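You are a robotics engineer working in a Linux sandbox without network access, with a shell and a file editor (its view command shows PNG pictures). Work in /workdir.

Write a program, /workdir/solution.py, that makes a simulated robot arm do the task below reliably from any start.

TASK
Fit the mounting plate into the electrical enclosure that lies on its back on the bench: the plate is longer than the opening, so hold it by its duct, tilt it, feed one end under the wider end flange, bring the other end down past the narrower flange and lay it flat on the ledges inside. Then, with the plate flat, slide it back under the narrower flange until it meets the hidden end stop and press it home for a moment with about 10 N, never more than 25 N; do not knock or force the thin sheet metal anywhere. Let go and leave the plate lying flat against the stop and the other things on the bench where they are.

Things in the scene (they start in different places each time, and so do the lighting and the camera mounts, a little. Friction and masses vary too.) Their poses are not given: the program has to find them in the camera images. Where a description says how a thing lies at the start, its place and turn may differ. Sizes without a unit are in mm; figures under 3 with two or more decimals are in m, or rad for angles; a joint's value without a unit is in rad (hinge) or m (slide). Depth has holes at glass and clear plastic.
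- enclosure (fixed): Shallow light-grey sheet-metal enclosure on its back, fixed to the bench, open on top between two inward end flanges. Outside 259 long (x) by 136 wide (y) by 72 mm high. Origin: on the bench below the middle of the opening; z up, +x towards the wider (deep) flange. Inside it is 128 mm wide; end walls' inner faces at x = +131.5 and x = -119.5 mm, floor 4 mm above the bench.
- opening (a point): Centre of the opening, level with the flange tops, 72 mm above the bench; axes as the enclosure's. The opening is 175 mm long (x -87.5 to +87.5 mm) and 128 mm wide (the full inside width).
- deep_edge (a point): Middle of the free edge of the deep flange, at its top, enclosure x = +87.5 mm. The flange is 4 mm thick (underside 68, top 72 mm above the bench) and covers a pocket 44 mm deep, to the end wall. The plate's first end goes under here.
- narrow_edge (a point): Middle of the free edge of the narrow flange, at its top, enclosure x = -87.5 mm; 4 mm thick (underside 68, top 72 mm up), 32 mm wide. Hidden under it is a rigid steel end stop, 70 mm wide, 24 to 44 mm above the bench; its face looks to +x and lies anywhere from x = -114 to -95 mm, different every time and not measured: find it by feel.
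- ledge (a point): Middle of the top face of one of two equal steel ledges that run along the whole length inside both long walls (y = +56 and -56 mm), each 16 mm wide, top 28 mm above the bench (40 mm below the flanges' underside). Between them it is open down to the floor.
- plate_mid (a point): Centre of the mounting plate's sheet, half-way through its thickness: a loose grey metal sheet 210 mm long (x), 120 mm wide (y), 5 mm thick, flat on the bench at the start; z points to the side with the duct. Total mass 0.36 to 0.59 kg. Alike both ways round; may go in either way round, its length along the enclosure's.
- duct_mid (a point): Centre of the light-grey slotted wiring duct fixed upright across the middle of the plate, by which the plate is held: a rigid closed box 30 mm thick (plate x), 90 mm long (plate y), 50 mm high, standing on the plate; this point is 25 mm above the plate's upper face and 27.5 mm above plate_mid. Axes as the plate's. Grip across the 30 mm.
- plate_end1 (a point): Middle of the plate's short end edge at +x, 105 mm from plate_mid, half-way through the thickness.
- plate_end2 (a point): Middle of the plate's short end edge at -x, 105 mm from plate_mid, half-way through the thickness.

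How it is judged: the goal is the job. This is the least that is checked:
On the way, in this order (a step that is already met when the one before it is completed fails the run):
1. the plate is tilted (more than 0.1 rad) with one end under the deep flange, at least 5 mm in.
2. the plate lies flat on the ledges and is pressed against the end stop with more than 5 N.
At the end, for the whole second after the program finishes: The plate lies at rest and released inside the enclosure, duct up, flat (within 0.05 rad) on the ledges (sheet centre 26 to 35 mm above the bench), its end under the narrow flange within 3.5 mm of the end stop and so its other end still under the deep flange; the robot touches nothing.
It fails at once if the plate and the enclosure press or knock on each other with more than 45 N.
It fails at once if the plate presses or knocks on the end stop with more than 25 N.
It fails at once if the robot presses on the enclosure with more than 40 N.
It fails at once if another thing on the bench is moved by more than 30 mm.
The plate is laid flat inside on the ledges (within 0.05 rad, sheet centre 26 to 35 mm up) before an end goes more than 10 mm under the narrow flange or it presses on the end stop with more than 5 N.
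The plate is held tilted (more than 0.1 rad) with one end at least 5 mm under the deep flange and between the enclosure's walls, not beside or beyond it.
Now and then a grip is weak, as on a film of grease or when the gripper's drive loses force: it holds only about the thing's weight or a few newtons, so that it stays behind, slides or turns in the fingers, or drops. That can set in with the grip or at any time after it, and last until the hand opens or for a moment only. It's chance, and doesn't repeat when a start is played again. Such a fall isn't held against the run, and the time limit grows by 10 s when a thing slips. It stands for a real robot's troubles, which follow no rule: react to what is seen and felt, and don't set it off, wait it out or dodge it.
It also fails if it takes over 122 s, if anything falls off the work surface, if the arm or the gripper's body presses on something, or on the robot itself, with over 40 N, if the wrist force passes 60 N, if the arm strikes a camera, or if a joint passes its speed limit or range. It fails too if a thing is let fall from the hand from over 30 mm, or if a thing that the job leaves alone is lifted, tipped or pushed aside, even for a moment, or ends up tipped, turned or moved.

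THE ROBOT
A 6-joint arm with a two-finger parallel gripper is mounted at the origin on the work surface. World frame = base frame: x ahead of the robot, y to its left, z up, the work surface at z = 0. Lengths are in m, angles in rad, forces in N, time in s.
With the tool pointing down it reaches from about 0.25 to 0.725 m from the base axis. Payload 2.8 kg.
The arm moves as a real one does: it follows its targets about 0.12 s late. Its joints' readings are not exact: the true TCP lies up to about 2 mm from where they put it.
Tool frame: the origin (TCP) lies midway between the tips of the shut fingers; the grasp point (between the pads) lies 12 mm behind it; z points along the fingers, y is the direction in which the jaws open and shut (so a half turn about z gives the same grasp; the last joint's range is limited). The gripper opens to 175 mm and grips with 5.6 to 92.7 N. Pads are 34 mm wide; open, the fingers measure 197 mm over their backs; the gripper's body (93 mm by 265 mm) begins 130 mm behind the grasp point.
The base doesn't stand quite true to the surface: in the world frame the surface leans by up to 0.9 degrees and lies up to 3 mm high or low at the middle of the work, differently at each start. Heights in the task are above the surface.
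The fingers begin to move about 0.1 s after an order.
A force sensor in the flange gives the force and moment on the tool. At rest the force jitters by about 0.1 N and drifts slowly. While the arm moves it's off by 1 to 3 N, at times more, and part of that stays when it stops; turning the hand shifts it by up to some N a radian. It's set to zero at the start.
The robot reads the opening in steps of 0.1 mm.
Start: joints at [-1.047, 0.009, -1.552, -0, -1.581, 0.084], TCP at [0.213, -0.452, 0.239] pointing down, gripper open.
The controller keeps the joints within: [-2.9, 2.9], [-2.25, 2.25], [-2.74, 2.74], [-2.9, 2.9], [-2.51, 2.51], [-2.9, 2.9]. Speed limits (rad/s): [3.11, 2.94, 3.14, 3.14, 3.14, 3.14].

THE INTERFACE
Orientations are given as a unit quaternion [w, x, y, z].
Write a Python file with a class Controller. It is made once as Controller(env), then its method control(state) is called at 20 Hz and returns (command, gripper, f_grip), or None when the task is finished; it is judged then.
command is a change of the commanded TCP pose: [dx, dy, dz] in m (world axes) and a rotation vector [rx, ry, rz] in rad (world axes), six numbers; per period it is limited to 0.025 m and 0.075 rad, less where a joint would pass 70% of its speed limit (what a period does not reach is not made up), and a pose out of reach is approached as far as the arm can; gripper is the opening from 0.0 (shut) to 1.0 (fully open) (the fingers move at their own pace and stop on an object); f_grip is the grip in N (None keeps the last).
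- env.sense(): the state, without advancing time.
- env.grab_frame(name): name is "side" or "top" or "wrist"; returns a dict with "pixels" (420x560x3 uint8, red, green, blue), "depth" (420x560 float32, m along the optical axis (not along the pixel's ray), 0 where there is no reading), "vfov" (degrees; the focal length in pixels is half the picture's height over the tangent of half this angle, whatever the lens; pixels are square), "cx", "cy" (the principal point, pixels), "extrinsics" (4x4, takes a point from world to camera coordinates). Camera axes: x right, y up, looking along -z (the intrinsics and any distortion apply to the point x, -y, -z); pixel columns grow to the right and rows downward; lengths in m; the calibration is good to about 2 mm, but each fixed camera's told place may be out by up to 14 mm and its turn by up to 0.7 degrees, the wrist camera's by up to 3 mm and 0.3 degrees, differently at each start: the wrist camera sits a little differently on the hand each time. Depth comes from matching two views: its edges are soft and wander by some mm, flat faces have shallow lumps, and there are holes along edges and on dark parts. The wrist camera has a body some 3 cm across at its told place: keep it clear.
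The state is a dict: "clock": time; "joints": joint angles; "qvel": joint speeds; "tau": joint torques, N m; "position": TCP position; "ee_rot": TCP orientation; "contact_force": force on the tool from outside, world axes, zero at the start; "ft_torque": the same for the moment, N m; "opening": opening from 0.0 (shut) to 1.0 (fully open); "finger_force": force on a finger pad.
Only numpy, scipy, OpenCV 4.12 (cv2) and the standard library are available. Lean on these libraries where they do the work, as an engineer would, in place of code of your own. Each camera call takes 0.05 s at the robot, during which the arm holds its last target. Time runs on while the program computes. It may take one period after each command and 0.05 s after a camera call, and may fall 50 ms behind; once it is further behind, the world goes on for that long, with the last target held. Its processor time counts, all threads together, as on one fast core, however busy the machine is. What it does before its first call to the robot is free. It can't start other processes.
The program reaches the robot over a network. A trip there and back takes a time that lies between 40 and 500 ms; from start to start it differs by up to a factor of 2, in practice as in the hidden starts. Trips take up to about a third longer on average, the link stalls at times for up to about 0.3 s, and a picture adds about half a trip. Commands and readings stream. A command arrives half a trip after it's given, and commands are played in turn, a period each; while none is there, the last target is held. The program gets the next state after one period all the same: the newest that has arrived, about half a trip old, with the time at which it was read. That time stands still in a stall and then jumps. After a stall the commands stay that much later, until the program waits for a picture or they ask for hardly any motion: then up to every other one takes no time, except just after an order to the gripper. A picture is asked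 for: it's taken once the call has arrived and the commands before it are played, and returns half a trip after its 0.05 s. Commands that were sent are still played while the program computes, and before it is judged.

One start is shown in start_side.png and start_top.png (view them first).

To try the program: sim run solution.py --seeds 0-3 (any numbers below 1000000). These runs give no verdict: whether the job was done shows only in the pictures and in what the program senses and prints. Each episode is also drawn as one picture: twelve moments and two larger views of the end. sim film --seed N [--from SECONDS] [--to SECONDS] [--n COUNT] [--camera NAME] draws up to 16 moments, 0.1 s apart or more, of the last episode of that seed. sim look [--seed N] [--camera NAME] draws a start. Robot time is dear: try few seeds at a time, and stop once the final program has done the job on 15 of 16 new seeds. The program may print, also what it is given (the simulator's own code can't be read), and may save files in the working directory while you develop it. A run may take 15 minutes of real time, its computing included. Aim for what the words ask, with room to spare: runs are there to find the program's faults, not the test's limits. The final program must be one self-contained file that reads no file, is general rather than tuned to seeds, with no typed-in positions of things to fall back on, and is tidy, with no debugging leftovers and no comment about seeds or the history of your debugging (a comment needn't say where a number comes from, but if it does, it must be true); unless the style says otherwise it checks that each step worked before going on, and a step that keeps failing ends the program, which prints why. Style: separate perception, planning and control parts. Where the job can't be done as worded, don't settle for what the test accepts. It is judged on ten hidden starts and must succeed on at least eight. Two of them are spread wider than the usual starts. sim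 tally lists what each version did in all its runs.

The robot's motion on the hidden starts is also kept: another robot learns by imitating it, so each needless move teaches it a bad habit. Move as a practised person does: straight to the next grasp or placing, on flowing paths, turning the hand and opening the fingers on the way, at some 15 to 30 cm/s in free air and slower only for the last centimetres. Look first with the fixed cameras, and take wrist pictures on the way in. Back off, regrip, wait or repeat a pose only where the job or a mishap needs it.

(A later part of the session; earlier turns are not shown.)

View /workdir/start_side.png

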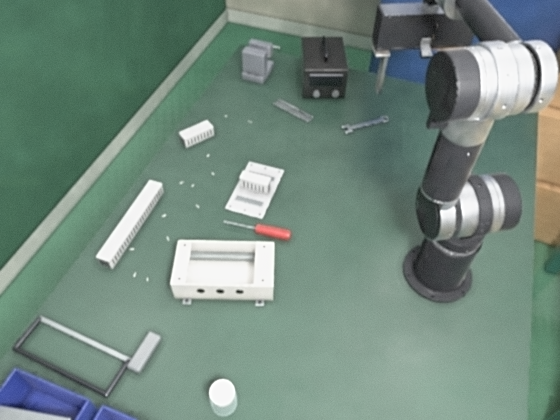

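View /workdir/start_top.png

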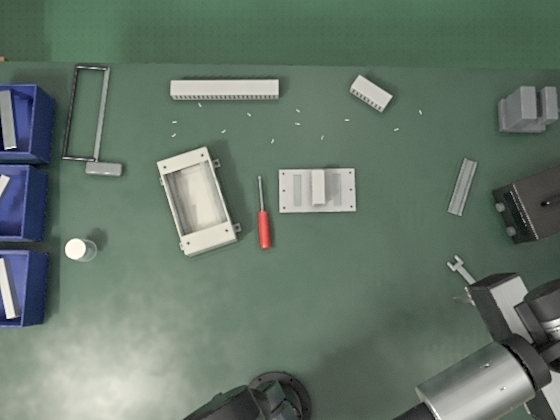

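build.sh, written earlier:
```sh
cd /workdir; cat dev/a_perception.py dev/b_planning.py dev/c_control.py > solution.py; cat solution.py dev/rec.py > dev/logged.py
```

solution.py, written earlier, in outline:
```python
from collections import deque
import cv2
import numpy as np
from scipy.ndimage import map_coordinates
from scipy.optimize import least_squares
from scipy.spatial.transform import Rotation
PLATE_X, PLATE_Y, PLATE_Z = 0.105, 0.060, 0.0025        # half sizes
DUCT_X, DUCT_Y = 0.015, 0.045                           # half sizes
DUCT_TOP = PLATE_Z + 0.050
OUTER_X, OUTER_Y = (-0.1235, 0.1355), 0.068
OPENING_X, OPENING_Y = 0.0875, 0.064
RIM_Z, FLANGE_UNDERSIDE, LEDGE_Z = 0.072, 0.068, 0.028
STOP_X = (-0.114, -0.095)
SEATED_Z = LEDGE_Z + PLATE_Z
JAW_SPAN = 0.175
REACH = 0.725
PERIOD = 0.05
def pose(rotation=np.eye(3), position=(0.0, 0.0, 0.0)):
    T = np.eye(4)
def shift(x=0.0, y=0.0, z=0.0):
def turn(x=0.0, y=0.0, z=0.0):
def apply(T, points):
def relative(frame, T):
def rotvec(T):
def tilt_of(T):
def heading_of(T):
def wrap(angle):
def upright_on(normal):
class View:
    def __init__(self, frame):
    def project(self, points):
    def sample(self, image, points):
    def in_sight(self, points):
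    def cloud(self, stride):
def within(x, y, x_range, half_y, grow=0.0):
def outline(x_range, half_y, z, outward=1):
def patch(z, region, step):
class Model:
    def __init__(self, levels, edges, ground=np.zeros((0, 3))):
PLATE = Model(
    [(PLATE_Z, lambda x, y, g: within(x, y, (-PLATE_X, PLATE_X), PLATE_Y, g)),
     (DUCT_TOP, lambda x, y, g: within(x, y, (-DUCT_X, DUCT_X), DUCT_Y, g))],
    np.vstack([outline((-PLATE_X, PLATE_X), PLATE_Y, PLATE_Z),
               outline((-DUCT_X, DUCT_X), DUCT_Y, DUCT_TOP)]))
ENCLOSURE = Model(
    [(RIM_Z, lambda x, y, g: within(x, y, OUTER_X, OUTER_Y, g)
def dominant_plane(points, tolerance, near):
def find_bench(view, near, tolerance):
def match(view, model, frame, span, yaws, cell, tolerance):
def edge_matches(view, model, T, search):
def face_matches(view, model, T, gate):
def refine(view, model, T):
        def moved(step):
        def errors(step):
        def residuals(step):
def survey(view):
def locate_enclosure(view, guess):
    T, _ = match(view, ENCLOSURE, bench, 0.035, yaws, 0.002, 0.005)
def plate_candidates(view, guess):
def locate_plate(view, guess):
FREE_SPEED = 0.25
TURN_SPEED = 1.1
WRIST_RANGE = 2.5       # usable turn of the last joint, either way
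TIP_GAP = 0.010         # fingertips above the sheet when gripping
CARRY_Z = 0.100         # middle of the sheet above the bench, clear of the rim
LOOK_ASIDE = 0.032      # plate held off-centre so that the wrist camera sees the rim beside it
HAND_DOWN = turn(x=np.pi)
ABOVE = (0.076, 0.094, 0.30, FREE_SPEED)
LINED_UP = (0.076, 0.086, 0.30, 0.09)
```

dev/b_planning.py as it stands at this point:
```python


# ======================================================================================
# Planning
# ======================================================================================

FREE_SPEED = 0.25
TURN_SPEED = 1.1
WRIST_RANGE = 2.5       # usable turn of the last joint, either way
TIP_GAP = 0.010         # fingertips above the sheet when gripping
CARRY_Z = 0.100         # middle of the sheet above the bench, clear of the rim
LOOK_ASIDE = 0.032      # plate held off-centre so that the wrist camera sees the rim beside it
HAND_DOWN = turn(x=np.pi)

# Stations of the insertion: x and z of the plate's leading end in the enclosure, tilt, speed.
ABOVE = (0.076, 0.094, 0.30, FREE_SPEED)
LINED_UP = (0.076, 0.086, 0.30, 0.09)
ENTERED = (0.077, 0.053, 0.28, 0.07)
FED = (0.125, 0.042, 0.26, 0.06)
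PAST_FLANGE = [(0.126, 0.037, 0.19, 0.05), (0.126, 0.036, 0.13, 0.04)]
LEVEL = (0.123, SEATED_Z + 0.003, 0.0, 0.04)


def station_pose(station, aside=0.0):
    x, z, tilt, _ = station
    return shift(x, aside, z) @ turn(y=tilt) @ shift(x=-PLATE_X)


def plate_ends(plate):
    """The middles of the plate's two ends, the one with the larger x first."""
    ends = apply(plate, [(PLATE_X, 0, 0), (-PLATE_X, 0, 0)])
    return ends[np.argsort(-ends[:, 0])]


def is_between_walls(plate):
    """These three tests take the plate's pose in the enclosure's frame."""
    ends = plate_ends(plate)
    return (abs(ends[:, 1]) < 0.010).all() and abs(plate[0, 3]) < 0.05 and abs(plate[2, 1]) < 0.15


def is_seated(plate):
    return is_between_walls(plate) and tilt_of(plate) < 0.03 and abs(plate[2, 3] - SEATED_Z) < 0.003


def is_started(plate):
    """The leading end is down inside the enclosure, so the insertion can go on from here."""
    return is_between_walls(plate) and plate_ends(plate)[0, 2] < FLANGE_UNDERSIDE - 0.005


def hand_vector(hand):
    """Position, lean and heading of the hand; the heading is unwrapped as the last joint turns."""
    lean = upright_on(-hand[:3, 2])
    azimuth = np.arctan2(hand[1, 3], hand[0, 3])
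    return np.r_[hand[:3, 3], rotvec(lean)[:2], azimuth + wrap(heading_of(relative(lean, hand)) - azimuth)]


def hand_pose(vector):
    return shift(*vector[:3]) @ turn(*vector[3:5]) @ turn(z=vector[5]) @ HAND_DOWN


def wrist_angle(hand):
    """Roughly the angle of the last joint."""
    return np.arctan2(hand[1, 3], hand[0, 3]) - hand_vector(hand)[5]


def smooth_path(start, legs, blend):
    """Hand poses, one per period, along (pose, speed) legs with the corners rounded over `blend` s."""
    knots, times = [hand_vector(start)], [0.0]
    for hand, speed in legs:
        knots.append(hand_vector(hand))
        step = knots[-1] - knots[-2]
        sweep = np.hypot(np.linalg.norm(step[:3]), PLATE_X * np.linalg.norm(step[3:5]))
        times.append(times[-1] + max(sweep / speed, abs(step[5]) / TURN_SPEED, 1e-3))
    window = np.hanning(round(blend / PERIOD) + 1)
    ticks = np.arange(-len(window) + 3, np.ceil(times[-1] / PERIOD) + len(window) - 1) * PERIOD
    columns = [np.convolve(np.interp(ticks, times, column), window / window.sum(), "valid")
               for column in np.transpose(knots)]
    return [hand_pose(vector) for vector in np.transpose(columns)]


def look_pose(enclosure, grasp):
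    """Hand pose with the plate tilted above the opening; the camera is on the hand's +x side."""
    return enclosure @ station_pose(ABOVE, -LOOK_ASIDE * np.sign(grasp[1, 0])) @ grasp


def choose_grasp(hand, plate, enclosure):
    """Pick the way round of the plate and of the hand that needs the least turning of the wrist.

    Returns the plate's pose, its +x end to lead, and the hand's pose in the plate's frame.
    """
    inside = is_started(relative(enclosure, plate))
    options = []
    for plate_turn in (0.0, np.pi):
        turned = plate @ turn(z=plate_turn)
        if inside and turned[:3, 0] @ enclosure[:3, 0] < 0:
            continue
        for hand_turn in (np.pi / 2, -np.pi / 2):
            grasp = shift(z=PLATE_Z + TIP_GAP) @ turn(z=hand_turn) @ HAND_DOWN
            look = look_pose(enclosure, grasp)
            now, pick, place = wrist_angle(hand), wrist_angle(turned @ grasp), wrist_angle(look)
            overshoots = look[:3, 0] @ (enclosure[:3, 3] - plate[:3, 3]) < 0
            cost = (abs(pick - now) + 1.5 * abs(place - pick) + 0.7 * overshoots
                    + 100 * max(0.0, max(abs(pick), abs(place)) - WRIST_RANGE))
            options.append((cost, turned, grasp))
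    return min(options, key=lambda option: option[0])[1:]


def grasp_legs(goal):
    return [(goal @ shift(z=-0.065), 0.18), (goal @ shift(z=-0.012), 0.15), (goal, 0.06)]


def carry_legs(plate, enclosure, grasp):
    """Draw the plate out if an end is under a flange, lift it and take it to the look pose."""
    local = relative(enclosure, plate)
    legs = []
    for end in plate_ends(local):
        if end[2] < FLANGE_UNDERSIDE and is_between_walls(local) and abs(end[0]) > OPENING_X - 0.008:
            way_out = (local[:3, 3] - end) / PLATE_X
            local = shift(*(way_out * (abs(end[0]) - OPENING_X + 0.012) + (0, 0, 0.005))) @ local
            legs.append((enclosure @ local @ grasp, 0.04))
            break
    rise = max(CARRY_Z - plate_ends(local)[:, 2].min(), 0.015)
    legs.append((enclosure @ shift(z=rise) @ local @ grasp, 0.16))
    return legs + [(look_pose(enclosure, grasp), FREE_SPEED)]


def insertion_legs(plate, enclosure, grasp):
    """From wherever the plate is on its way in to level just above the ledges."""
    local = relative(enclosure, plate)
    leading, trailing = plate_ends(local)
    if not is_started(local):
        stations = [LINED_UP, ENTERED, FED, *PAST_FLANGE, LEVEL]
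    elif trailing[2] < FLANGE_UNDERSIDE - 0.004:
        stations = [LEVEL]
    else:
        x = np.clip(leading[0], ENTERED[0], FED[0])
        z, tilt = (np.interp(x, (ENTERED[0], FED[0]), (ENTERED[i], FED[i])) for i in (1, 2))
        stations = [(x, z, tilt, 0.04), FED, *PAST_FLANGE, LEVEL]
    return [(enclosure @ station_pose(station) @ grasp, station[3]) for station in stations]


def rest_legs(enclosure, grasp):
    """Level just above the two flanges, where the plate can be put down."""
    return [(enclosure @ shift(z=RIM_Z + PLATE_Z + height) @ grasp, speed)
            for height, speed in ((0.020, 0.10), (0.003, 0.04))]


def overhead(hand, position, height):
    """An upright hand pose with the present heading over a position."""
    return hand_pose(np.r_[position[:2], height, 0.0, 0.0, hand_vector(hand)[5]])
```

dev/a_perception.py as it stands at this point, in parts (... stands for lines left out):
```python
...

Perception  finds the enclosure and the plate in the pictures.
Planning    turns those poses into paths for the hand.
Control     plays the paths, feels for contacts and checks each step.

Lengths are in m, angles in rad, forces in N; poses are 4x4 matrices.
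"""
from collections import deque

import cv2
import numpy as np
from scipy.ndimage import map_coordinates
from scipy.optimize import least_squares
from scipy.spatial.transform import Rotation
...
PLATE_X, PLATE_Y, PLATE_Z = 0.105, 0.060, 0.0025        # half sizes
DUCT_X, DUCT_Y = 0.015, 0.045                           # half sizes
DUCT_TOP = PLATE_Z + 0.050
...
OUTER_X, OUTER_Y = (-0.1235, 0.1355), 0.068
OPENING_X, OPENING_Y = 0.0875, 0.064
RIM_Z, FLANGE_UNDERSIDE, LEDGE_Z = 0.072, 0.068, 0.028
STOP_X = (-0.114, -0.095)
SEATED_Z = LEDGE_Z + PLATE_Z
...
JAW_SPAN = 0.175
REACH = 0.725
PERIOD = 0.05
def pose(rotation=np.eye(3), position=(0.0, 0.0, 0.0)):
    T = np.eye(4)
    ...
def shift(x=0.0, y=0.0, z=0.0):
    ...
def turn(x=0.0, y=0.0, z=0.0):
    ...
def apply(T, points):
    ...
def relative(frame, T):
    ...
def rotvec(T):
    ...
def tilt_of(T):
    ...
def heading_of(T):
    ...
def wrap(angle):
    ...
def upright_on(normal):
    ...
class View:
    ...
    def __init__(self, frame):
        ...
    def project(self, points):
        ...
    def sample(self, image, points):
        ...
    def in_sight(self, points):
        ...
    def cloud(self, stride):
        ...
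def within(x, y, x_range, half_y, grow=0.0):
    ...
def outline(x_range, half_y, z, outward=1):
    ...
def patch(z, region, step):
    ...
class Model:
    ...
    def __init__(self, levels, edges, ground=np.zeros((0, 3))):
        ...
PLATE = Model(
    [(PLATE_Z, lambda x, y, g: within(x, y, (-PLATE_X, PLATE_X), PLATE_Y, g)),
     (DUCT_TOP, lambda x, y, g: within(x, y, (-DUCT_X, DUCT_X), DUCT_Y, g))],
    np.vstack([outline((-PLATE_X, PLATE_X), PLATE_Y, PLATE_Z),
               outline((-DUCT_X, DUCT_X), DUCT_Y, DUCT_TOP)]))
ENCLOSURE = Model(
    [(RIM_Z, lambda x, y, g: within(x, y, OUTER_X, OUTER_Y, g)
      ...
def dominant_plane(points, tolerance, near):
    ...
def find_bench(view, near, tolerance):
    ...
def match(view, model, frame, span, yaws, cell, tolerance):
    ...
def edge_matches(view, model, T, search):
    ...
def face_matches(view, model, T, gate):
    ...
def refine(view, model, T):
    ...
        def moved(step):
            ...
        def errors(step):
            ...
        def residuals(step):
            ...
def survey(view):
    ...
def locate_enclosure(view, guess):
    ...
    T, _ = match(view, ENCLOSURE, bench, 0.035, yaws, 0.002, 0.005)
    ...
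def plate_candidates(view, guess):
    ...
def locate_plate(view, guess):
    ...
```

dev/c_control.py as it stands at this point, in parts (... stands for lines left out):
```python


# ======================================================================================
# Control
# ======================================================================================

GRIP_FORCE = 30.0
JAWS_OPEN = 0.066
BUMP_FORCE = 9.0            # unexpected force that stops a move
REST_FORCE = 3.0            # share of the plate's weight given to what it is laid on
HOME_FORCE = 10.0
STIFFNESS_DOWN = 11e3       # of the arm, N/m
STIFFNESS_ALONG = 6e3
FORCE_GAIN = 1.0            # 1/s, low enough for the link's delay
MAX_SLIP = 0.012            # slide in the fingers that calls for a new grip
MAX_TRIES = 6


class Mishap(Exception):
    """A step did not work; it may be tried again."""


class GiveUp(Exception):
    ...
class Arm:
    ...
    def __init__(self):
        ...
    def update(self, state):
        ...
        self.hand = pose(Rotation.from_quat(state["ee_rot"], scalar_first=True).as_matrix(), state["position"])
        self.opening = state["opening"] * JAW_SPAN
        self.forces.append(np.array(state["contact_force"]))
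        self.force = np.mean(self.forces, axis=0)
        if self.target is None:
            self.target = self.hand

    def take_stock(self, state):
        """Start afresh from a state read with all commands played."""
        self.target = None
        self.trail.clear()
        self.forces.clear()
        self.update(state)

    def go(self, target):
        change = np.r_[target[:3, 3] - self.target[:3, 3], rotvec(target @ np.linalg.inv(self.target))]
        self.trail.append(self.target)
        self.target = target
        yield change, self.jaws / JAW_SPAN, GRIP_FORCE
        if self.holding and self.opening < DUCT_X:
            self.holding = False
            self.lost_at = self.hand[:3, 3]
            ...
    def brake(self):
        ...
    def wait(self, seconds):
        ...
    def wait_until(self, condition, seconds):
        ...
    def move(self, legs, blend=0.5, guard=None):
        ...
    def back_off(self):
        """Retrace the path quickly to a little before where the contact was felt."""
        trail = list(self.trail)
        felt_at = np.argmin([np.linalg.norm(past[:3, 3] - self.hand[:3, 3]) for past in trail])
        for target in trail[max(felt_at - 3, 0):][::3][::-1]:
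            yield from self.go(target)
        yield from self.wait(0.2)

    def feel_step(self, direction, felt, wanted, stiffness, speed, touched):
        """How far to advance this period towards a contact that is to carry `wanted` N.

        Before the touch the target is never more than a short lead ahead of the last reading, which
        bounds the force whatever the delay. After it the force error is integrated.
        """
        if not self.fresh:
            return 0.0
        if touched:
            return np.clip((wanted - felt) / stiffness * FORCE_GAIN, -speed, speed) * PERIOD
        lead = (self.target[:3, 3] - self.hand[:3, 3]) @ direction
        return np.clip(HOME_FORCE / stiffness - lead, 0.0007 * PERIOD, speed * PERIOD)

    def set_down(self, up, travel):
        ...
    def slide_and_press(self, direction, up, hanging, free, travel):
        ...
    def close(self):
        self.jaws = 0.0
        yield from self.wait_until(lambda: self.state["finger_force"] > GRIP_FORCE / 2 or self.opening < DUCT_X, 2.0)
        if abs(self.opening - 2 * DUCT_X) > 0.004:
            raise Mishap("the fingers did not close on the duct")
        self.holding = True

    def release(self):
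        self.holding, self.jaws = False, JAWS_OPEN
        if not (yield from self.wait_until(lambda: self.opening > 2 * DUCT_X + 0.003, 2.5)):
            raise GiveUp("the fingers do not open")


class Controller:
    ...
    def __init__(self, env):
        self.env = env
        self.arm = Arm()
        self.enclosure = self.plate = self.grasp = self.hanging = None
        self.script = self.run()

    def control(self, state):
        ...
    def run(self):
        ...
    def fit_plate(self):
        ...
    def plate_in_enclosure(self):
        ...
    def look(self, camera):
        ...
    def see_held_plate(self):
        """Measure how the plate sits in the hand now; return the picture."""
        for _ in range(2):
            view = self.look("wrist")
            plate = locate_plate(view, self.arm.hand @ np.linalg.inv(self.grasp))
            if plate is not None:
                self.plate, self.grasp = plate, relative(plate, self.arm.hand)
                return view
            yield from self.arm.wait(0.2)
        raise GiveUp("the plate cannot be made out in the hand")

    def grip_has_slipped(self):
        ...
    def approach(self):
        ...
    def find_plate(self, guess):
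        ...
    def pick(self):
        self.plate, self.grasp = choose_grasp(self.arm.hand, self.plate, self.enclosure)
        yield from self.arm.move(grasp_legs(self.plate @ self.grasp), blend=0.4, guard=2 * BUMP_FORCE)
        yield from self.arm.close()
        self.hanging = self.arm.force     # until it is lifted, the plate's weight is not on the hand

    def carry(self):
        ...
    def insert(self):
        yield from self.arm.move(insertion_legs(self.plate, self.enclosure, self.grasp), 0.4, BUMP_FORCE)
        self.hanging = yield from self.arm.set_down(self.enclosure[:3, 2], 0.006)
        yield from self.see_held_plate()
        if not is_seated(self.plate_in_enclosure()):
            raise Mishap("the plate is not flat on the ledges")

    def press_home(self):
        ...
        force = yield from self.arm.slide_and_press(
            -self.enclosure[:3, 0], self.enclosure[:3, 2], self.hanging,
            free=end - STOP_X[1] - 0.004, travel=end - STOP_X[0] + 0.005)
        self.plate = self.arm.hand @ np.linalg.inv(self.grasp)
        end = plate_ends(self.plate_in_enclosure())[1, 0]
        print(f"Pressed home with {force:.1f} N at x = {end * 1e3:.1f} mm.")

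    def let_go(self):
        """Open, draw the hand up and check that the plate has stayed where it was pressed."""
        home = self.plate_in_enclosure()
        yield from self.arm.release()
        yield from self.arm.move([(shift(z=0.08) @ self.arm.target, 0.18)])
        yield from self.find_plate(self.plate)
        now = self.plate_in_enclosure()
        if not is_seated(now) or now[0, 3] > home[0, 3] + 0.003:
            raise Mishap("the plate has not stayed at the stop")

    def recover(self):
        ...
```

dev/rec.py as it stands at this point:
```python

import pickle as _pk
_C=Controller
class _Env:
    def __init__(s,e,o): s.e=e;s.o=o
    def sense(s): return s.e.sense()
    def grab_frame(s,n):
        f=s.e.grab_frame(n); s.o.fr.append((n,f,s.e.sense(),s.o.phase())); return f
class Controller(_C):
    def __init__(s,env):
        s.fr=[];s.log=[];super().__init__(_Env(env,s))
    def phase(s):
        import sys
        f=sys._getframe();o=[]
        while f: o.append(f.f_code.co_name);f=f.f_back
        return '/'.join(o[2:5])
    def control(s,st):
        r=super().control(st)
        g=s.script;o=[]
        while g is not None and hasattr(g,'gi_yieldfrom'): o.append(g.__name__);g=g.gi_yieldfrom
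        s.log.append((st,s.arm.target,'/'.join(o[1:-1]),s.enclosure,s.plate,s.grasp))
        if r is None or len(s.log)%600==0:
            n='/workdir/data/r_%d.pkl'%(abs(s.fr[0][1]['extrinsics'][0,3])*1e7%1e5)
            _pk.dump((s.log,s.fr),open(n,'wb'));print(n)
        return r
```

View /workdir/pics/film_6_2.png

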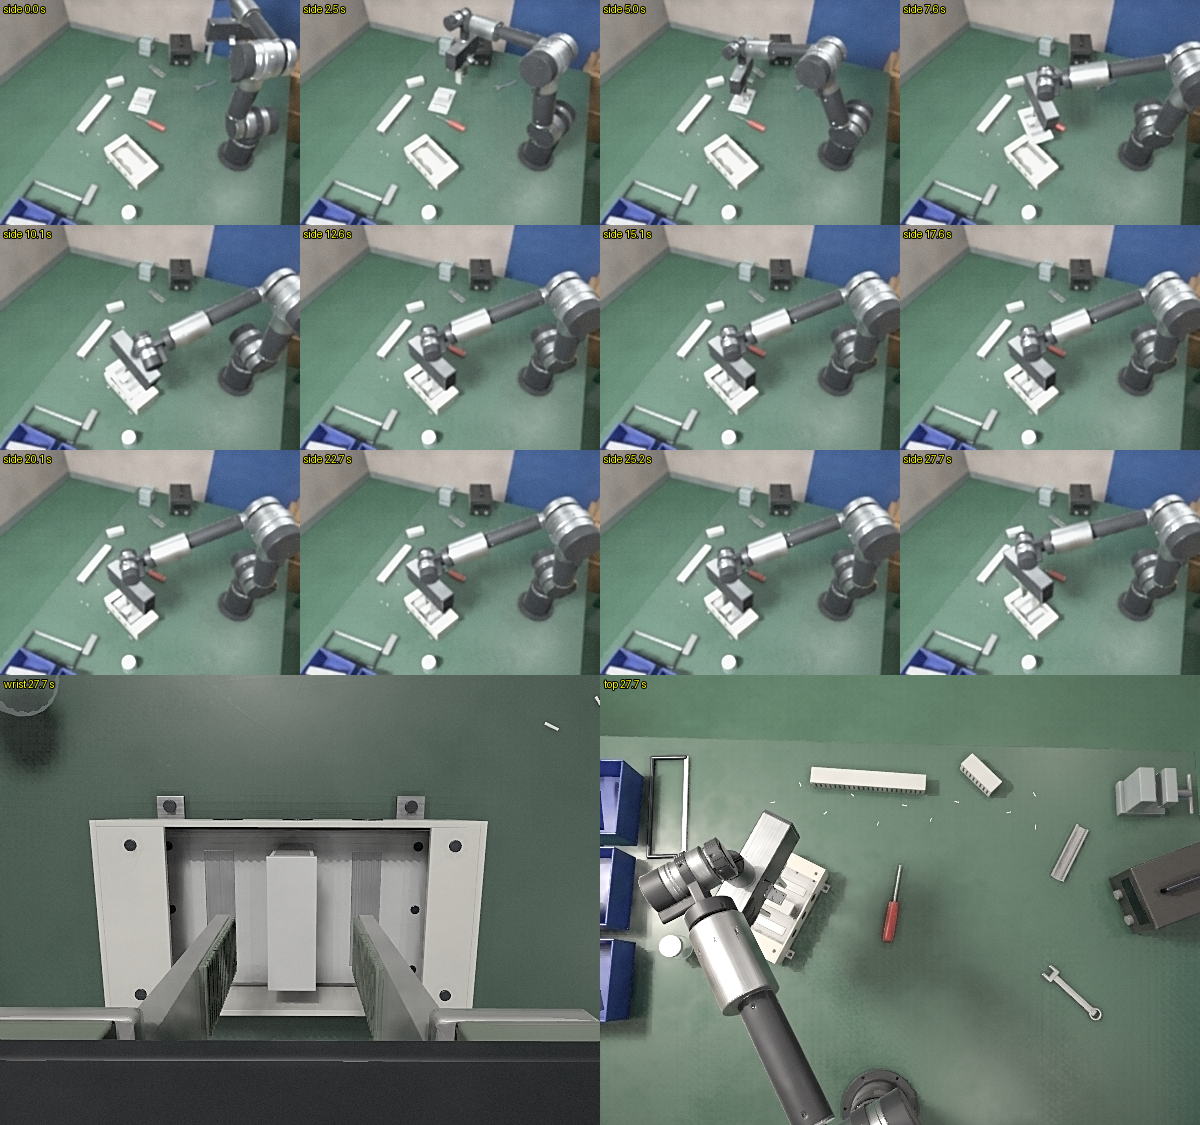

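```bash
cd /workdir; python3 - <<'E'
import sys,pickle;sys.path.insert(0,'/workdir')
from solution import *
np.set_printoptions(suppress=True,linewidth=220,precision=2,floatmode='fixed')
log,fr=pickle.load(open('data/r_30718.pkl','rb'))
q0=[l[0]['joints'] for l in log if l[0]['clock']>15.9][0]
for st,T,ph,E,P,G in log[::3]:
    if 13<st['clock']<20.6 or 26<st['clock']<28.6: print('%.2f'%st['clock'],(T[:3,3]-st['position'])*1e3,(st['joints']-q0)*1e3,st['tau'],st['contact_force'])
I=[]
for n in ('59166','30718'):
    log,fr=pickle.load(open(f'data/r_{n}.pkl','rb'))
    I.append(np.hstack([f[1]['pixels'][...,::-1] for f in fr[2:5]]))
cv2.imwrite('pics/w0.png',np.vstack(I))
E
```

View /workdir/pics/w0.png

```text
13.12 [ 1.90  0.95 -6.70] [-19.64 -65.43 -59.97  28.51  42.66 -30.15] [  7.13 -27.51  33.52  -2.93  -1.28   0.32] [-0.23 -1.10 -5.36]
13.28 [ 0.34  0.74 -2.39] [ -7.37 -26.92 -21.95  10.92  13.60 -11.58] [  5.39 -38.53  30.07  -2.98  -1.39   0.31] [-0.01 -1.41 -5.93]
13.43 [-0.39  0.38  0.08] [-0.68 -4.93 -0.97  1.93 -2.41 -2.02] [  4.77 -44.46  29.42  -3.07  -1.47   0.31] [ 0.39 -0.42 -6.04]
13.57 [-0.13  0.60 -0.66] [-0.02 -2.88  1.79  0.12 -5.57 -0.20] [  6.00 -38.19  32.06  -3.01  -1.50   0.30] [ 0.09 -0.30 -5.96]
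13.72 [-0.05  0.63 -0.95] [-0.02 -2.86  1.83 -0.01 -5.77  0.00] [  5.72 -37.47  31.86  -3.06  -1.21   0.32] [ 0.33 -0.10 -5.90]
13.88 [-0.05  0.64 -1.05] [-0.02 -2.87  1.80 -0.03 -5.73  0.01] [  5.77 -33.64  30.45  -3.06  -0.33   0.31] [ 0.36 -0.39 -6.27]
14.03 [-0.05  0.64 -1.14] [-0.03 -2.84  1.83 -0.00 -5.74  0.02] [  5.88 -30.86  28.92  -3.04   0.71   0.29] [ 0.34 -0.62 -5.75]
14.18 [ 0.13  0.57 -0.90] [-0.02 -2.11  1.81 -0.00 -5.73  0.00] [  5.95 -32.16  27.50  -3.04   1.66   0.29] [ 0.40 -0.39 -5.93]
14.32 [-0.31  0.74 -0.91] [-0.01 -1.65  1.82 -0.02 -4.30 -0.01] [  6.07 -32.08  25.90  -3.02   1.51   0.28] [ 0.20 -0.30 -6.14]
14.47 [-0.57  0.86 -0.91] [-0.02 -1.42  1.81 -0.02 -3.44  0.05] [  6.17 -31.80  23.98  -3.00   1.54   0.26] [ 0.36 -0.61 -6.04]
14.62 [-0.81  0.95 -0.91] [-0.01 -1.09  1.83 -0.01 -2.63  0.01] [  6.31 -31.98  21.53  -2.99   1.53   0.27] [ 0.09 -0.39 -6.07]
14.78 [-0.90  0.98 -0.92] [ 0.00 -0.88  1.68 -0.02 -2.07  0.00] [  6.43 -31.90  20.25  -2.98   1.50   0.26] [ 0.14 -0.29 -6.06]
14.92 [-0.51  0.82 -0.91] [ 0.03 -0.74  0.84 -0.03 -1.81 -0.01] [  6.57 -31.94  20.71  -2.98   1.55   0.25] [-0.16 -0.72 -6.18]
15.07 [-0.39  0.81 -0.91] [-0.02 -0.53  0.41 -0.03 -1.35  0.01] [  6.70 -31.86  20.56  -2.95   1.56   0.24] [-0.01 -0.85 -6.09]
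15.22 [-0.34  0.79 -0.91] [-0.01 -0.21 -0.02 -0.02 -0.66 -0.01] [  6.88 -31.87  20.49  -2.93   1.56   0.23] [-0.03 -0.61 -4.79]
15.38 [-0.37  0.81 -0.90] [-0.02 -0.07 -0.02 -0.03 -0.49 -0.00] [  7.06 -29.81  18.79  -2.93   1.99   0.22] [-0.60 -0.47 -1.50]
15.53 [-0.49  0.86 -0.83] [-0.01  0.00  0.00 -0.05 -0.16 -0.02] [  7.26 -27.38  16.91  -2.89   2.39   0.23] [-1.22  0.03  3.15]
15.68 [-0.55  0.88 -0.73] [-0.01 -0.01 -0.00 -0.05 -0.01 -0.01] [  7.37 -25.83  15.95  -2.88   2.69   0.22] [-1.89  0.50  7.88]
15.82 [-0.58  0.89 -0.61] [-0.02 -0.02  0.02 -0.03  0.02  0.01] [  7.35 -26.01  16.01  -2.88   2.70   0.22] [-1.71  0.24  8.03]
15.97 [-0.55  0.88 -0.45] [-0.01 -0.03 -0.02 -0.05  0.01 -0.00] [  7.34 -26.49  16.24  -2.88   2.59   0.23] [-1.73  0.52  7.80]
16.12 [-0.55  0.89 -0.30] [-0.04  0.01  0.00 -0.04  0.00 -0.00] [  7.34 -27.16  16.56  -2.88   2.47   0.21] [-1.55  0.36  7.91]
16.27 [-0.58  0.91 -0.18] [-0.04 -0.02  0.01 -0.06  0.04  0.01] [  7.32 -27.82  16.92  -2.90   2.31   0.22] [-1.88  0.45  7.87]
16.43 [-0.56  0.89 -0.02] [-0.04 -0.01 -0.01 -0.05  0.03  0.03] [  7.33 -28.48  17.25  -2.88   2.17   0.22] [-1.98  0.32  7.66]
16.57 [-0.59  0.87  0.10] [ 0.00 -0.03  0.01 -0.03  0.02  0.01] [  7.32 -29.14  17.60  -2.88   2.00   0.22] [-1.92  0.39  7.85]
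16.73 [-0.58  0.89  0.26] [-0.02  0.01  0.03 -0.06  0.03 -0.02] [  7.31 -29.81  17.94  -2.89   1.84   0.22] [-1.88  0.45  7.96]
16.87 [-0.57  0.90  0.40] [-0.04 -0.01 -0.00 -0.06  0.02  0.02] [  7.29 -30.43  18.28  -2.90   1.70   0.21] [-1.87  0.43  7.79]
17.02 [-0.57  0.88  0.54] [-0.03 -0.01  0.00 -0.05  0.01 -0.02] [  7.29 -31.16  18.65  -2.88   1.54   0.22] [-1.57  0.38  7.79]
17.18 [-0.59  0.88  0.66] [-0.03 -0.03  0.02 -0.04 -0.00 -0.01] [  7.28 -31.81  18.98  -2.88   1.40   0.22] [-1.86  0.69  7.82]
17.32 [-0.58  0.89  0.84] [-0.03  0.01  0.01 -0.06  0.02  0.02] [  7.27 -32.42  19.30  -2.89   1.25   0.22] [-1.66  0.60  7.79]
17.48 [-0.57  0.89  0.99] [-0.06  0.03  0.02 -0.04 -0.00  0.01] [  7.26 -33.13  19.69  -2.89   1.08   0.21] [-1.80  0.36  7.99]
17.62 [-0.60  0.90  1.09] [-0.02 -0.03  0.03 -0.09  0.02  0.04] [  7.25 -33.80  20.04  -2.89   0.93   0.22] [-1.94  0.17  7.78]
17.77 [-0.60  0.87  1.24] [-0.01 -0.03  0.01 -0.04  0.01 -0.00] [  7.24 -34.43  20.37  -2.88   0.78   0.22] [-1.74  0.63  7.97]
17.93 [-0.59  0.87  1.41] [-0.01  0.03  0.03 -0.04 -0.01 -0.01] [  7.23 -35.13  20.73  -2.90   0.61   0.21] [-1.60  0.71  8.06]
18.07 [-0.62  0.87  1.52] [ 0.00 -0.03  0.02 -0.06  0.05  0.02] [  7.23 -35.76  21.07  -2.89   0.47   0.22] [-1.85  0.13  8.30]
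18.22 [-0.59  0.86  1.69] [ 0.01 -0.02 -0.02 -0.08  0.01  0.01] [  7.21 -36.41  21.43  -2.89   0.31   0.21] [-1.66  0.36  8.02]
18.38 [-0.59  0.87  1.83] [-0.02 -0.01  0.01 -0.06  0.00 -0.00] [  7.20 -37.12  21.80  -2.90   0.15   0.22] [-1.57  0.62  7.90]
18.52 [-0.60  0.85  1.98] [ 0.00 -0.00  0.00 -0.03  0.01  0.01] [  7.18 -37.78  22.15  -2.90  -0.02   0.21] [-1.84  0.74  8.16]
18.68 [-0.63  0.86  2.12] [ 0.02 -0.01  0.01 -0.06  0.06  0.01] [  7.18 -38.45  22.50  -2.89  -0.15   0.21] [-1.69  0.51  8.06]
18.82 [-0.62  0.87  2.25] [-0.01 -0.02  0.01 -0.06  0.04 -0.00] [  7.17 -39.11  22.86  -2.88  -0.33   0.23] [-1.74  0.47  7.89]
18.98 [-0.60  0.87  2.42] [-0.01 -0.01 -0.03 -0.07  0.06 -0.01] [  7.16 -39.78  23.21  -2.90  -0.46   0.21] [-2.04  0.49  7.94]
19.12 [-0.62  0.87  2.55] [-0.02 -0.01  0.01 -0.06  0.04  0.02] [  7.15 -40.45  23.57  -2.91  -0.55   0.21] [-1.70  0.57  7.89]
19.72 [1.21 0.08 0.10] [-0.00 -0.02 -0.01 -0.03 -0.01  0.01] [  7.13 -42.00  24.45  -2.90  -0.99   0.21] [-0.12 -0.02  6.96]
19.87 [1.73 0.14 0.22] [-0.02 -0.04  0.01 -0.04  0.01 -0.01] [  7.14 -41.99  24.45  -2.90  -0.98   0.21] [-0.53 -0.22  6.76]
20.02 [1.77 0.05 0.24] [ 0.32  0.07  0.32 -0.29 -0.35  0.23] [  7.80 -29.50  32.46  -2.68  -1.34   0.35] [-0.09 -0.77 -3.33]
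20.17 [ 1.70 -0.22 -0.78] [ 1.31  1.13  3.85 -0.27 -3.29  1.03] [  6.53 -33.09  32.03  -2.57  -1.52   0.32] [ 0.25 -0.51 -5.83]
20.32 [ 1.70 -0.04 -1.84] [ 1.43  1.26  6.20 -0.30 -5.27  1.29] [  6.92 -32.20  32.24  -2.47  -1.51   0.31] [-0.26 -0.59 -6.24]
20.47 [ 1.70  0.08 -2.40] [ 1.55  1.85  8.06 -0.29 -6.51  1.64] [  7.39 -30.80  32.75  -2.36  -1.47   0.32] [-0.15 -0.49 -6.26]
26.02 [ 1.72 -0.04 -2.60] [ 17.17  52.97  71.41  -0.30 -18.91  17.36] [  7.03 -33.88  32.75  -0.37  -1.51   0.32] [-0.00 -0.39 -6.17]
26.17 [ 1.74 -0.11 -2.53] [ 17.57  54.60  73.31  -0.31 -19.82  17.85] [  7.30 -34.88  33.01  -0.37  -1.06   0.29] [-0.88 -0.27 -5.78]
26.32 [ 1.84 -0.22 -2.37] [ 17.77  55.81  74.46  -0.33 -20.79  18.25] [  8.14 -34.38  34.26  -0.37  -0.41   0.26] [-2.82 -0.92 -5.54]
26.47 [ 1.95 -0.34 -2.25] [ 17.99  57.23  75.98  -0.37 -22.15  18.55] [  8.88 -35.90  34.88  -0.34   0.50   0.28] [-5.64 -0.90 -5.02]
26.62 [ 2.03 -0.37 -2.17] [ 18.07  57.74  76.42  -0.39 -22.42  18.64] [  9.00 -35.31  35.28  -0.35   0.60   0.29] [-5.96 -1.05 -5.03]
26.76 [ 2.13 -0.38 -2.16] [ 18.09  58.01  76.68  -0.39 -22.65  18.71] [  9.14 -35.21  35.42  -0.34   0.72   0.29] [-6.25 -1.16 -5.27]
26.92 [ 2.23 -0.39 -2.12] [ 18.14  58.35  76.96  -0.42 -22.87  18.80] [  9.22 -35.36  35.56  -0.35   0.82   0.29] [-6.44 -1.41 -5.06]
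27.07 [ 2.32 -0.41 -2.09] [ 18.18  58.64  77.21  -0.43 -23.07  18.88] [  9.37 -35.25  35.58  -0.34   0.92   0.29] [-6.92 -1.64 -4.70]
27.21 [ 2.40 -0.40 -2.11] [ 18.17  58.82  77.44  -0.42 -23.31  18.90] [  9.53 -35.03  35.58  -0.35   1.04   0.30] [-7.41 -1.37 -4.29]
27.37 [ 2.43 -0.42 -2.15] [ 18.21  59.01  77.74  -0.39 -23.56  18.99] [  9.69 -34.82  35.54  -0.35   1.18   0.30] [-7.69 -1.69 -3.60]
27.51 [ 2.51 -0.41 -2.15] [ 18.19  59.17  77.92  -0.41 -23.78  18.99] [  9.80 -34.66  35.53  -0.34   1.28   0.30] [-8.21 -1.39 -3.38]
27.67 [ 2.53 -0.40 -2.17] [ 18.21  59.31  78.13  -0.44 -23.94  19.02] [  9.93 -34.51  35.53  -0.34   1.37   0.32] [-8.67 -1.76 -3.11]
27.82 [ 2.57 -0.40 -2.18] [ 18.22  59.43  78.28  -0.45 -24.11  19.07] [ 10.02 -34.41  35.53  -0.35   1.44   0.33] [-8.99 -1.71 -2.61]
27.97 [ 2.57 -0.40 -2.18] [ 18.24  59.53  78.43  -0.43 -24.19  19.08] [ 10.09 -34.33  35.53  -0.35   1.49   0.33] [-8.73 -1.98 -2.64]
28.12 [ 2.59 -0.40 -2.17] [ 18.22  59.62  78.52  -0.44 -24.32  19.07] [ 10.15 -34.26  35.52  -0.35   1.53   0.33] [-9.53 -1.94 -2.65]
28.27 [ 2.59 -0.40 -2.18] [ 18.22  59.67  78.60  -0.44 -24.38  19.11] [ 10.18 -34.24  35.54  -0.35   1.57   0.33] [-9.65 -2.05 -2.24]
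28.42 [ 1.28 -0.34 -2.76] [ 18.79  59.63  80.15  -0.30 -23.58  19.21] [  6.79 -34.12  28.95  -0.35   1.55   0.31] [ 0.43 -0.54  0.32]
28.57 [ 0.04 -0.25  3.23] [ 19.40  59.65  80.96  -0.33 -21.83  19.19] [  6.78 -33.74  29.63  -0.35   1.52   0.33] [ 0.27 -0.27 -0.77]
```

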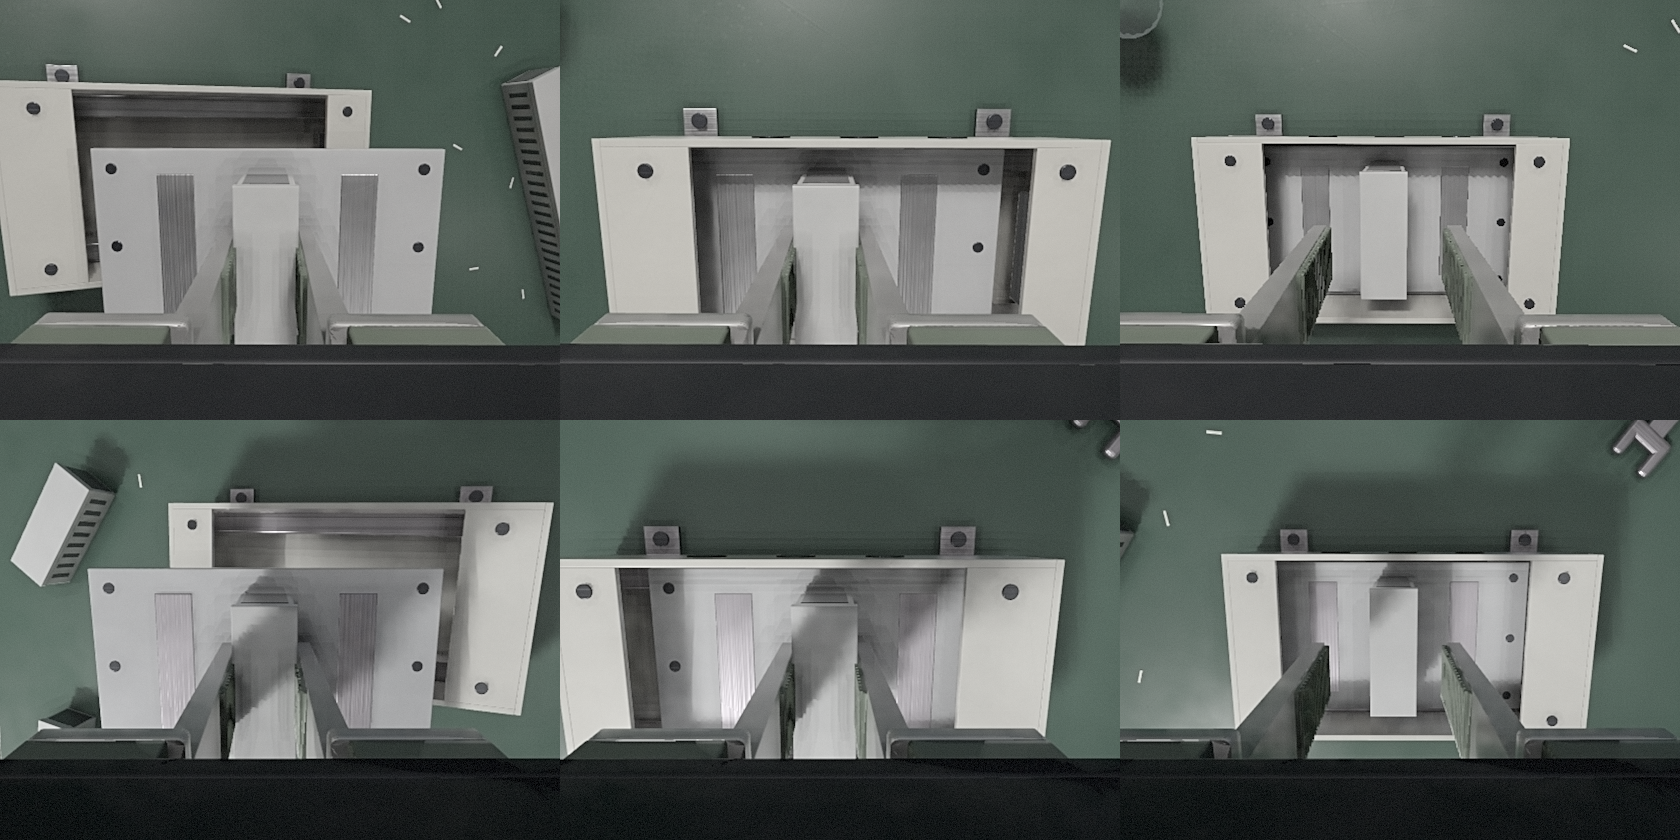

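```bash
cd /workdir; python3 - <<'E'
def sub(s,a,b):
    assert s.count(a)==1,a
    return s.replace(a,b)
def between(s,a,b,new):
    i=s.index(a);j=s.index(b,i);return s[:i]+new+s[j:]
s=open('dev/a_perception.py').read()
s+='''

def track_plate(view, expected):
    """The pose of a plate that should be where expected; it is searched for if it is not."""
    T, edges, faces = refine(view, PLATE, expected)
    return T if edges > 0.4 and faces > 0.85 else locate_plate(view, expected)
'''
open('dev/a_perception.py','w').write(s)

s=open('dev/b_planning.py').read()
s=between(s,'# Stations of','def plate_ends','''# A station of the insertion: where the middle of the plate's leading end is in the enclosure
# (`aside` counts away from the wrist camera), the plate's tilt, and the speed on the way there.
Station = namedtuple("Station", "x aside z tilt speed")
ABOVE = Station(0.076, 0.032, 0.094, 0.30, FREE_SPEED)      # off-centre, so the camera sees the rim
LINING_UP = [Station(0.076, 0.006, 0.089, 0.30, 0.08), Station(0.076, 0.0, 0.081, 0.30, 0.035)]
ENTERED = Station(0.077, 0.0, 0.053, 0.28, 0.06)
FED = Station(0.124, 0.0, 0.042, 0.26, 0.055)
PAST_FLANGE = [Station(0.1255, 0.0, 0.037, 0.19, 0.04), Station(0.126, 0.0, 0.036, 0.13, 0.04)]
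LEVEL = Station(0.123, 0.0, SEATED_Z + 0.0025, 0.0, 0.035)


def station_leg(station, enclosure, grasp):
    """Hand pose and speed for a station; the camera is on the hand's +x side."""
    end = shift(station.x, -station.aside * np.sign(grasp[1, 0]), station.z)
    return enclosure @ end @ turn(y=station.tilt) @ shift(x=-PLATE_X) @ grasp, station.speed


''')
s=sub(s,"LOOK_ASIDE = 0.032      # plate held off-centre so that the wrist camera sees the rim beside it\n","")
s=between(s,'def look_pose','def choose_grasp','')
s=sub(s,"look = look_pose(enclosure, grasp)","look, _ = station_leg(ABOVE, enclosure, grasp)")
s=sub(s,"[(look_pose(enclosure, grasp), FREE_SPEED)]","[station_leg(ABOVE, enclosure, grasp)]")
s=sub(s,"take it to the look pose","take it above the opening")
s=sub(s,"[LINED_UP, ENTERED","[*LINING_UP, ENTERED")
s=between(s,"        x = np.clip(leading[0]","def rest_legs",'''        share = np.clip((leading[0] - ENTERED.x) / (FED.x - ENTERED.x), 0.0, 1.0)
        rejoin = Station(*(np.array(ENTERED) * (1 - share) + np.array(FED) * share))
        stations = [rejoin._replace(speed=0.03), FED, *PAST_FLANGE, LEVEL]
    return [station_leg(station, enclosure, grasp) for station in stations]


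''')
open('dev/b_planning.py','w').write(s)
s=open('dev/a_perception.py').read()
s=sub(s,"import deque","import deque, namedtuple")
open('dev/a_perception.py','w').write(s)

s=open('dev/c_control.py').read()
s=between(s,"JAWS_OPEN","MAX_SLIP",'''JAWS_OPEN = 0.066
JAW_PLAY = 0.0015           # each side of the duct while the plate is slid on the ledges
BUMP_FORCE = 10.0           # unexpected force that stops a move
TOUCH_FORCE = 2.5
HOME_FORCE = 10.0
HOME_SECONDS = 0.5
STIFFNESS = 4.5e3           # of the arm when it pushes sideways, N/m
LEAD_DOWN, LEAD_ALONG = 0.0011, 0.0022     # how far the target may run ahead while feeling for a contact
''')
s=between(s,"    def take_stock","    def go",'''    def take_stock(self, state):
        """Go on from a state read with all commands played."""
        self.trail.clear()
        self.forces.clear()
        self.update(state)
        miss = relative(self.target, self.hand)
        if np.linalg.norm(miss[:3, 3]) > 0.006 or np.linalg.norm(rotvec(miss)) > 0.03:
            self.target = self.hand

''')
s=between(s,"    def feel_step","    def close",'''    def feel_step(self, direction, lead):
        """How far to advance this period towards an expected contact.

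        The target is kept within `lead` of the last reading, which bounds the force at the touch
        whatever the link's delay; a slow creep on top of that gets past the joints' friction.
        """
        ahead = (self.target[:3, 3] - self.hand[:3, 3]) @ direction
        return np.clip(lead - ahead, 0.0008 * PERIOD * self.fresh, 0.010 * PERIOD)

    def set_down(self, up, travel):
        """Lower the plate until its weight comes off the hand, or by `travel` at most."""
        hanging = self.force
        while travel > 0 and (self.force - hanging) @ up < TOUCH_FORCE:
            step = self.feel_step(-up, LEAD_DOWN)
            travel -= step
            yield from self.go(shift(*(-up * step)) @ self.target)

    def slide_and_press(self, direction, free, travel):
        """Push along `direction` until a stop is met, and press on it; return the pressing force.

        The drag of sliding is measured over the first `free` m, where there can be no stop.
        """
        start, unloaded = self.hand[:3, 3], self.force
        drag, pressed = 0.0, 0.0
        for _ in range(round(25.0 / PERIOD)):
            gone = (self.hand[:3, 3] - start) @ direction
            felt = (unloaded - self.force) @ direction - drag
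            if gone > travel:
                raise Mishap("no stop was felt")
            if gone < free:
                if felt + drag > BUMP_FORCE:
                    raise Mishap("the plate jammed before the stop")
                drag = min(drag + 0.2 * felt, 4.0)
            pressed = pressed + PERIOD * self.fresh if felt > 0.85 * HOME_FORCE else 0.0
            if pressed >= HOME_SECONDS or felt > 1.7 * HOME_FORCE:
                return felt
            if felt > 0.4 * HOME_FORCE:
                step = max(HOME_FORCE - felt, 0.0) / STIFFNESS * PERIOD * self.fresh
            else:
                step = self.feel_step(direction, LEAD_ALONG)
            yield from self.go(shift(*(direction * step)) @ self.target)
        raise Mishap("the pressing force was not reached")

''')
s=sub(s,"    def release(self):",'''    def ease(self):
        """Open just enough for the plate to lie by its own weight, still between the fingers."""
        self.holding, self.jaws = False, 2 * (DUCT_X + JAW_PLAY)
        yield from self.wait(0.2)

    def release(self):''')
s=sub(s,"self.opening > 2 * DUCT_X + 0.003","self.opening > 2 * DUCT_X + 0.006")
s=sub(s," = self.grasp = self.hanging = None"," = self.grasp = None")
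s=sub(s,"        self.hanging = self.arm.force     # until it is lifted, the plate's weight is not on the hand\n","")
s=sub(s,"plate = locate_plate(view, self.arm.hand","plate = track_plate(view, self.arm.hand")
s=between(s,"        self.hanging = yield from","    def let_go",'''        yield from self.arm.set_down(self.enclosure[:3, 2], 0.005)

    def press_home(self):
        """Check that the plate lies flat on the ledges, then slide it to the stop and press."""
        arm = self.arm
        yield from arm.ease()
        yield from self.see_held_plate()
        if not is_seated(self.plate_in_enclosure()):
            raise Mishap("the plate is not flat on the ledges")
        back, up = -self.enclosure[:3, 0], self.enclosure[:3, 2]
        too_high = self.grasp[2, 3] - PLATE_Z - TIP_GAP
        if too_high > MAX_SLIP:
            yield from arm.move([(shift(*(-up * too_high)) @ arm.target, 0.05)], guard=BUMP_FORCE)
            yield from arm.wait(0.5)
        start = arm.hand[:3, 3]
        end = plate_ends(self.plate_in_enclosure())[1, 0] + JAW_PLAY
        force = yield from arm.slide_and_press(back, free=end - STOP_X[1] - 0.004, travel=end - STOP_X[0] + 0.006)
        slid = (arm.hand[:3, 3] - start) @ back
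        self.plate = shift(*(back * (slid - JAW_PLAY))) @ self.plate
        print(f"Pressed home with {force:.1f} N at x = {(end - slid) * 1e3:.1f} mm.")

''')
open('dev/c_control.py','w').write(s)
s=open('dev/rec.py').read()
s=s.replace("class _Env:",'''_r0=refine
def refine(v,m,T):
    o=_r0(v,m,T);_ST.append('%s%.2f/%.2f'%('P' if m is PLATE else 'E',o[1],o[2]));return o
_ST=[]
class _Env:''')
s=s.replace("_pk.dump((s.log,s.fr),open(n,'wb'));print(n)","""_pk.dump((s.log,s.fr),open(n,'wb'));print(n,' '.join(_ST))
            if r is None and s.plate is not None:
                L=s.plate_in_enclosure();print('final',np.round(plate_ends(L).ravel()*1e3,1),'tilt %.3f'%tilt_of(L),'q6max %.2f'%max(abs(l[0]['joints'][5]) for l in s.log))""")
open('dev/rec.py','w').write(s)
E
sh dev/build.sh; sim run dev/logged.py --seeds 1,4,6,8
```

```text
seed 1: ran (25.69 s, 0.31 s of it while the program computed)
  peaks (forces smoothed over 0.04 s; joint_speed as a share of its limit): {'wrist_N': 12.72, 'joint_speed': 0.2}
  printed:
    Pressed home with 10.5 N at x = -112.7 mm.
    Done: the plate lies against the end stop.
    /workdir/data/r_70045.pkl P0.90/0.98 P0.89/0.99 E0.99/0.98 P0.65/0.99 P0.65/0.99
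    final [  97.6    1.1   30.1 -112.4    0.3   30.1] tilt 0.002 q6max 0.88
seed 4: ran (22.12 s, 0.33 s of it while the program computed)
  peaks (forces smoothed over 0.04 s; joint_speed as a share of its limit): {'wrist_N': 12.1, 'joint_speed': 0.21}
  printed:
    Pressed home with 10.4 N at x = -102.0 mm.
    Done: the plate lies against the end stop.
    /workdir/data/r_92036.pkl P0.85/0.97 P0.85/0.99 E0.99/0.98 P0.58/1.00 P0.64/0.98
    final [ 108.9   -1.    30.  -101.1   -0.2   30. ] tilt 0.002 q6max 0.61
seed 6: ran (21.89 s, 0.32 s of it while the program computed)
  peaks (forces smoothed over 0.04 s; joint_speed as a share of its limit): {'wrist_N': 12.62, 'joint_speed': 0.37}
  printed:
    Pressed home with 10.0 N at x = -111.3 mm.
    Done: the plate lies against the end stop.
    /workdir/data/r_16409.pkl P0.81/0.98 P0.86/0.98 E0.96/0.98 P0.68/0.98 P0.57/0.99
    final [  97.2    1.    30.7 -112.8    0.9   31. ] tilt 0.002 q6max 2.21
seed 8: ran (11.4 s, 0.38 s of it while the program computed)
  peaks (forces smoothed over 0.04 s; joint_speed as a share of its limit): {'wrist_N': 6.18, 'joint_speed': 0.54}
  printed:
    Stopped: the enclosure cannot be made out from above.
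    /workdir/data/r_74382.pkl P0.85/0.97 P0.67/0.99 E0.75/0.96 P0.67/0.98 E0.95/0.99
    final [124.1  31.5 154.9 -76.6  31.2  93.3] tilt 0.298 q6max 1.56
seed 1 drawn, picture: /workdir/pics/film_10_1.png
seed 4 drawn, picture: /workdir/pics/film_10_4.png
seed 6 drawn, picture: /workdir/pics/film_10_6.png
seed 8 drawn, picture: /workdir/pics/film_10_8.png
4 run
```

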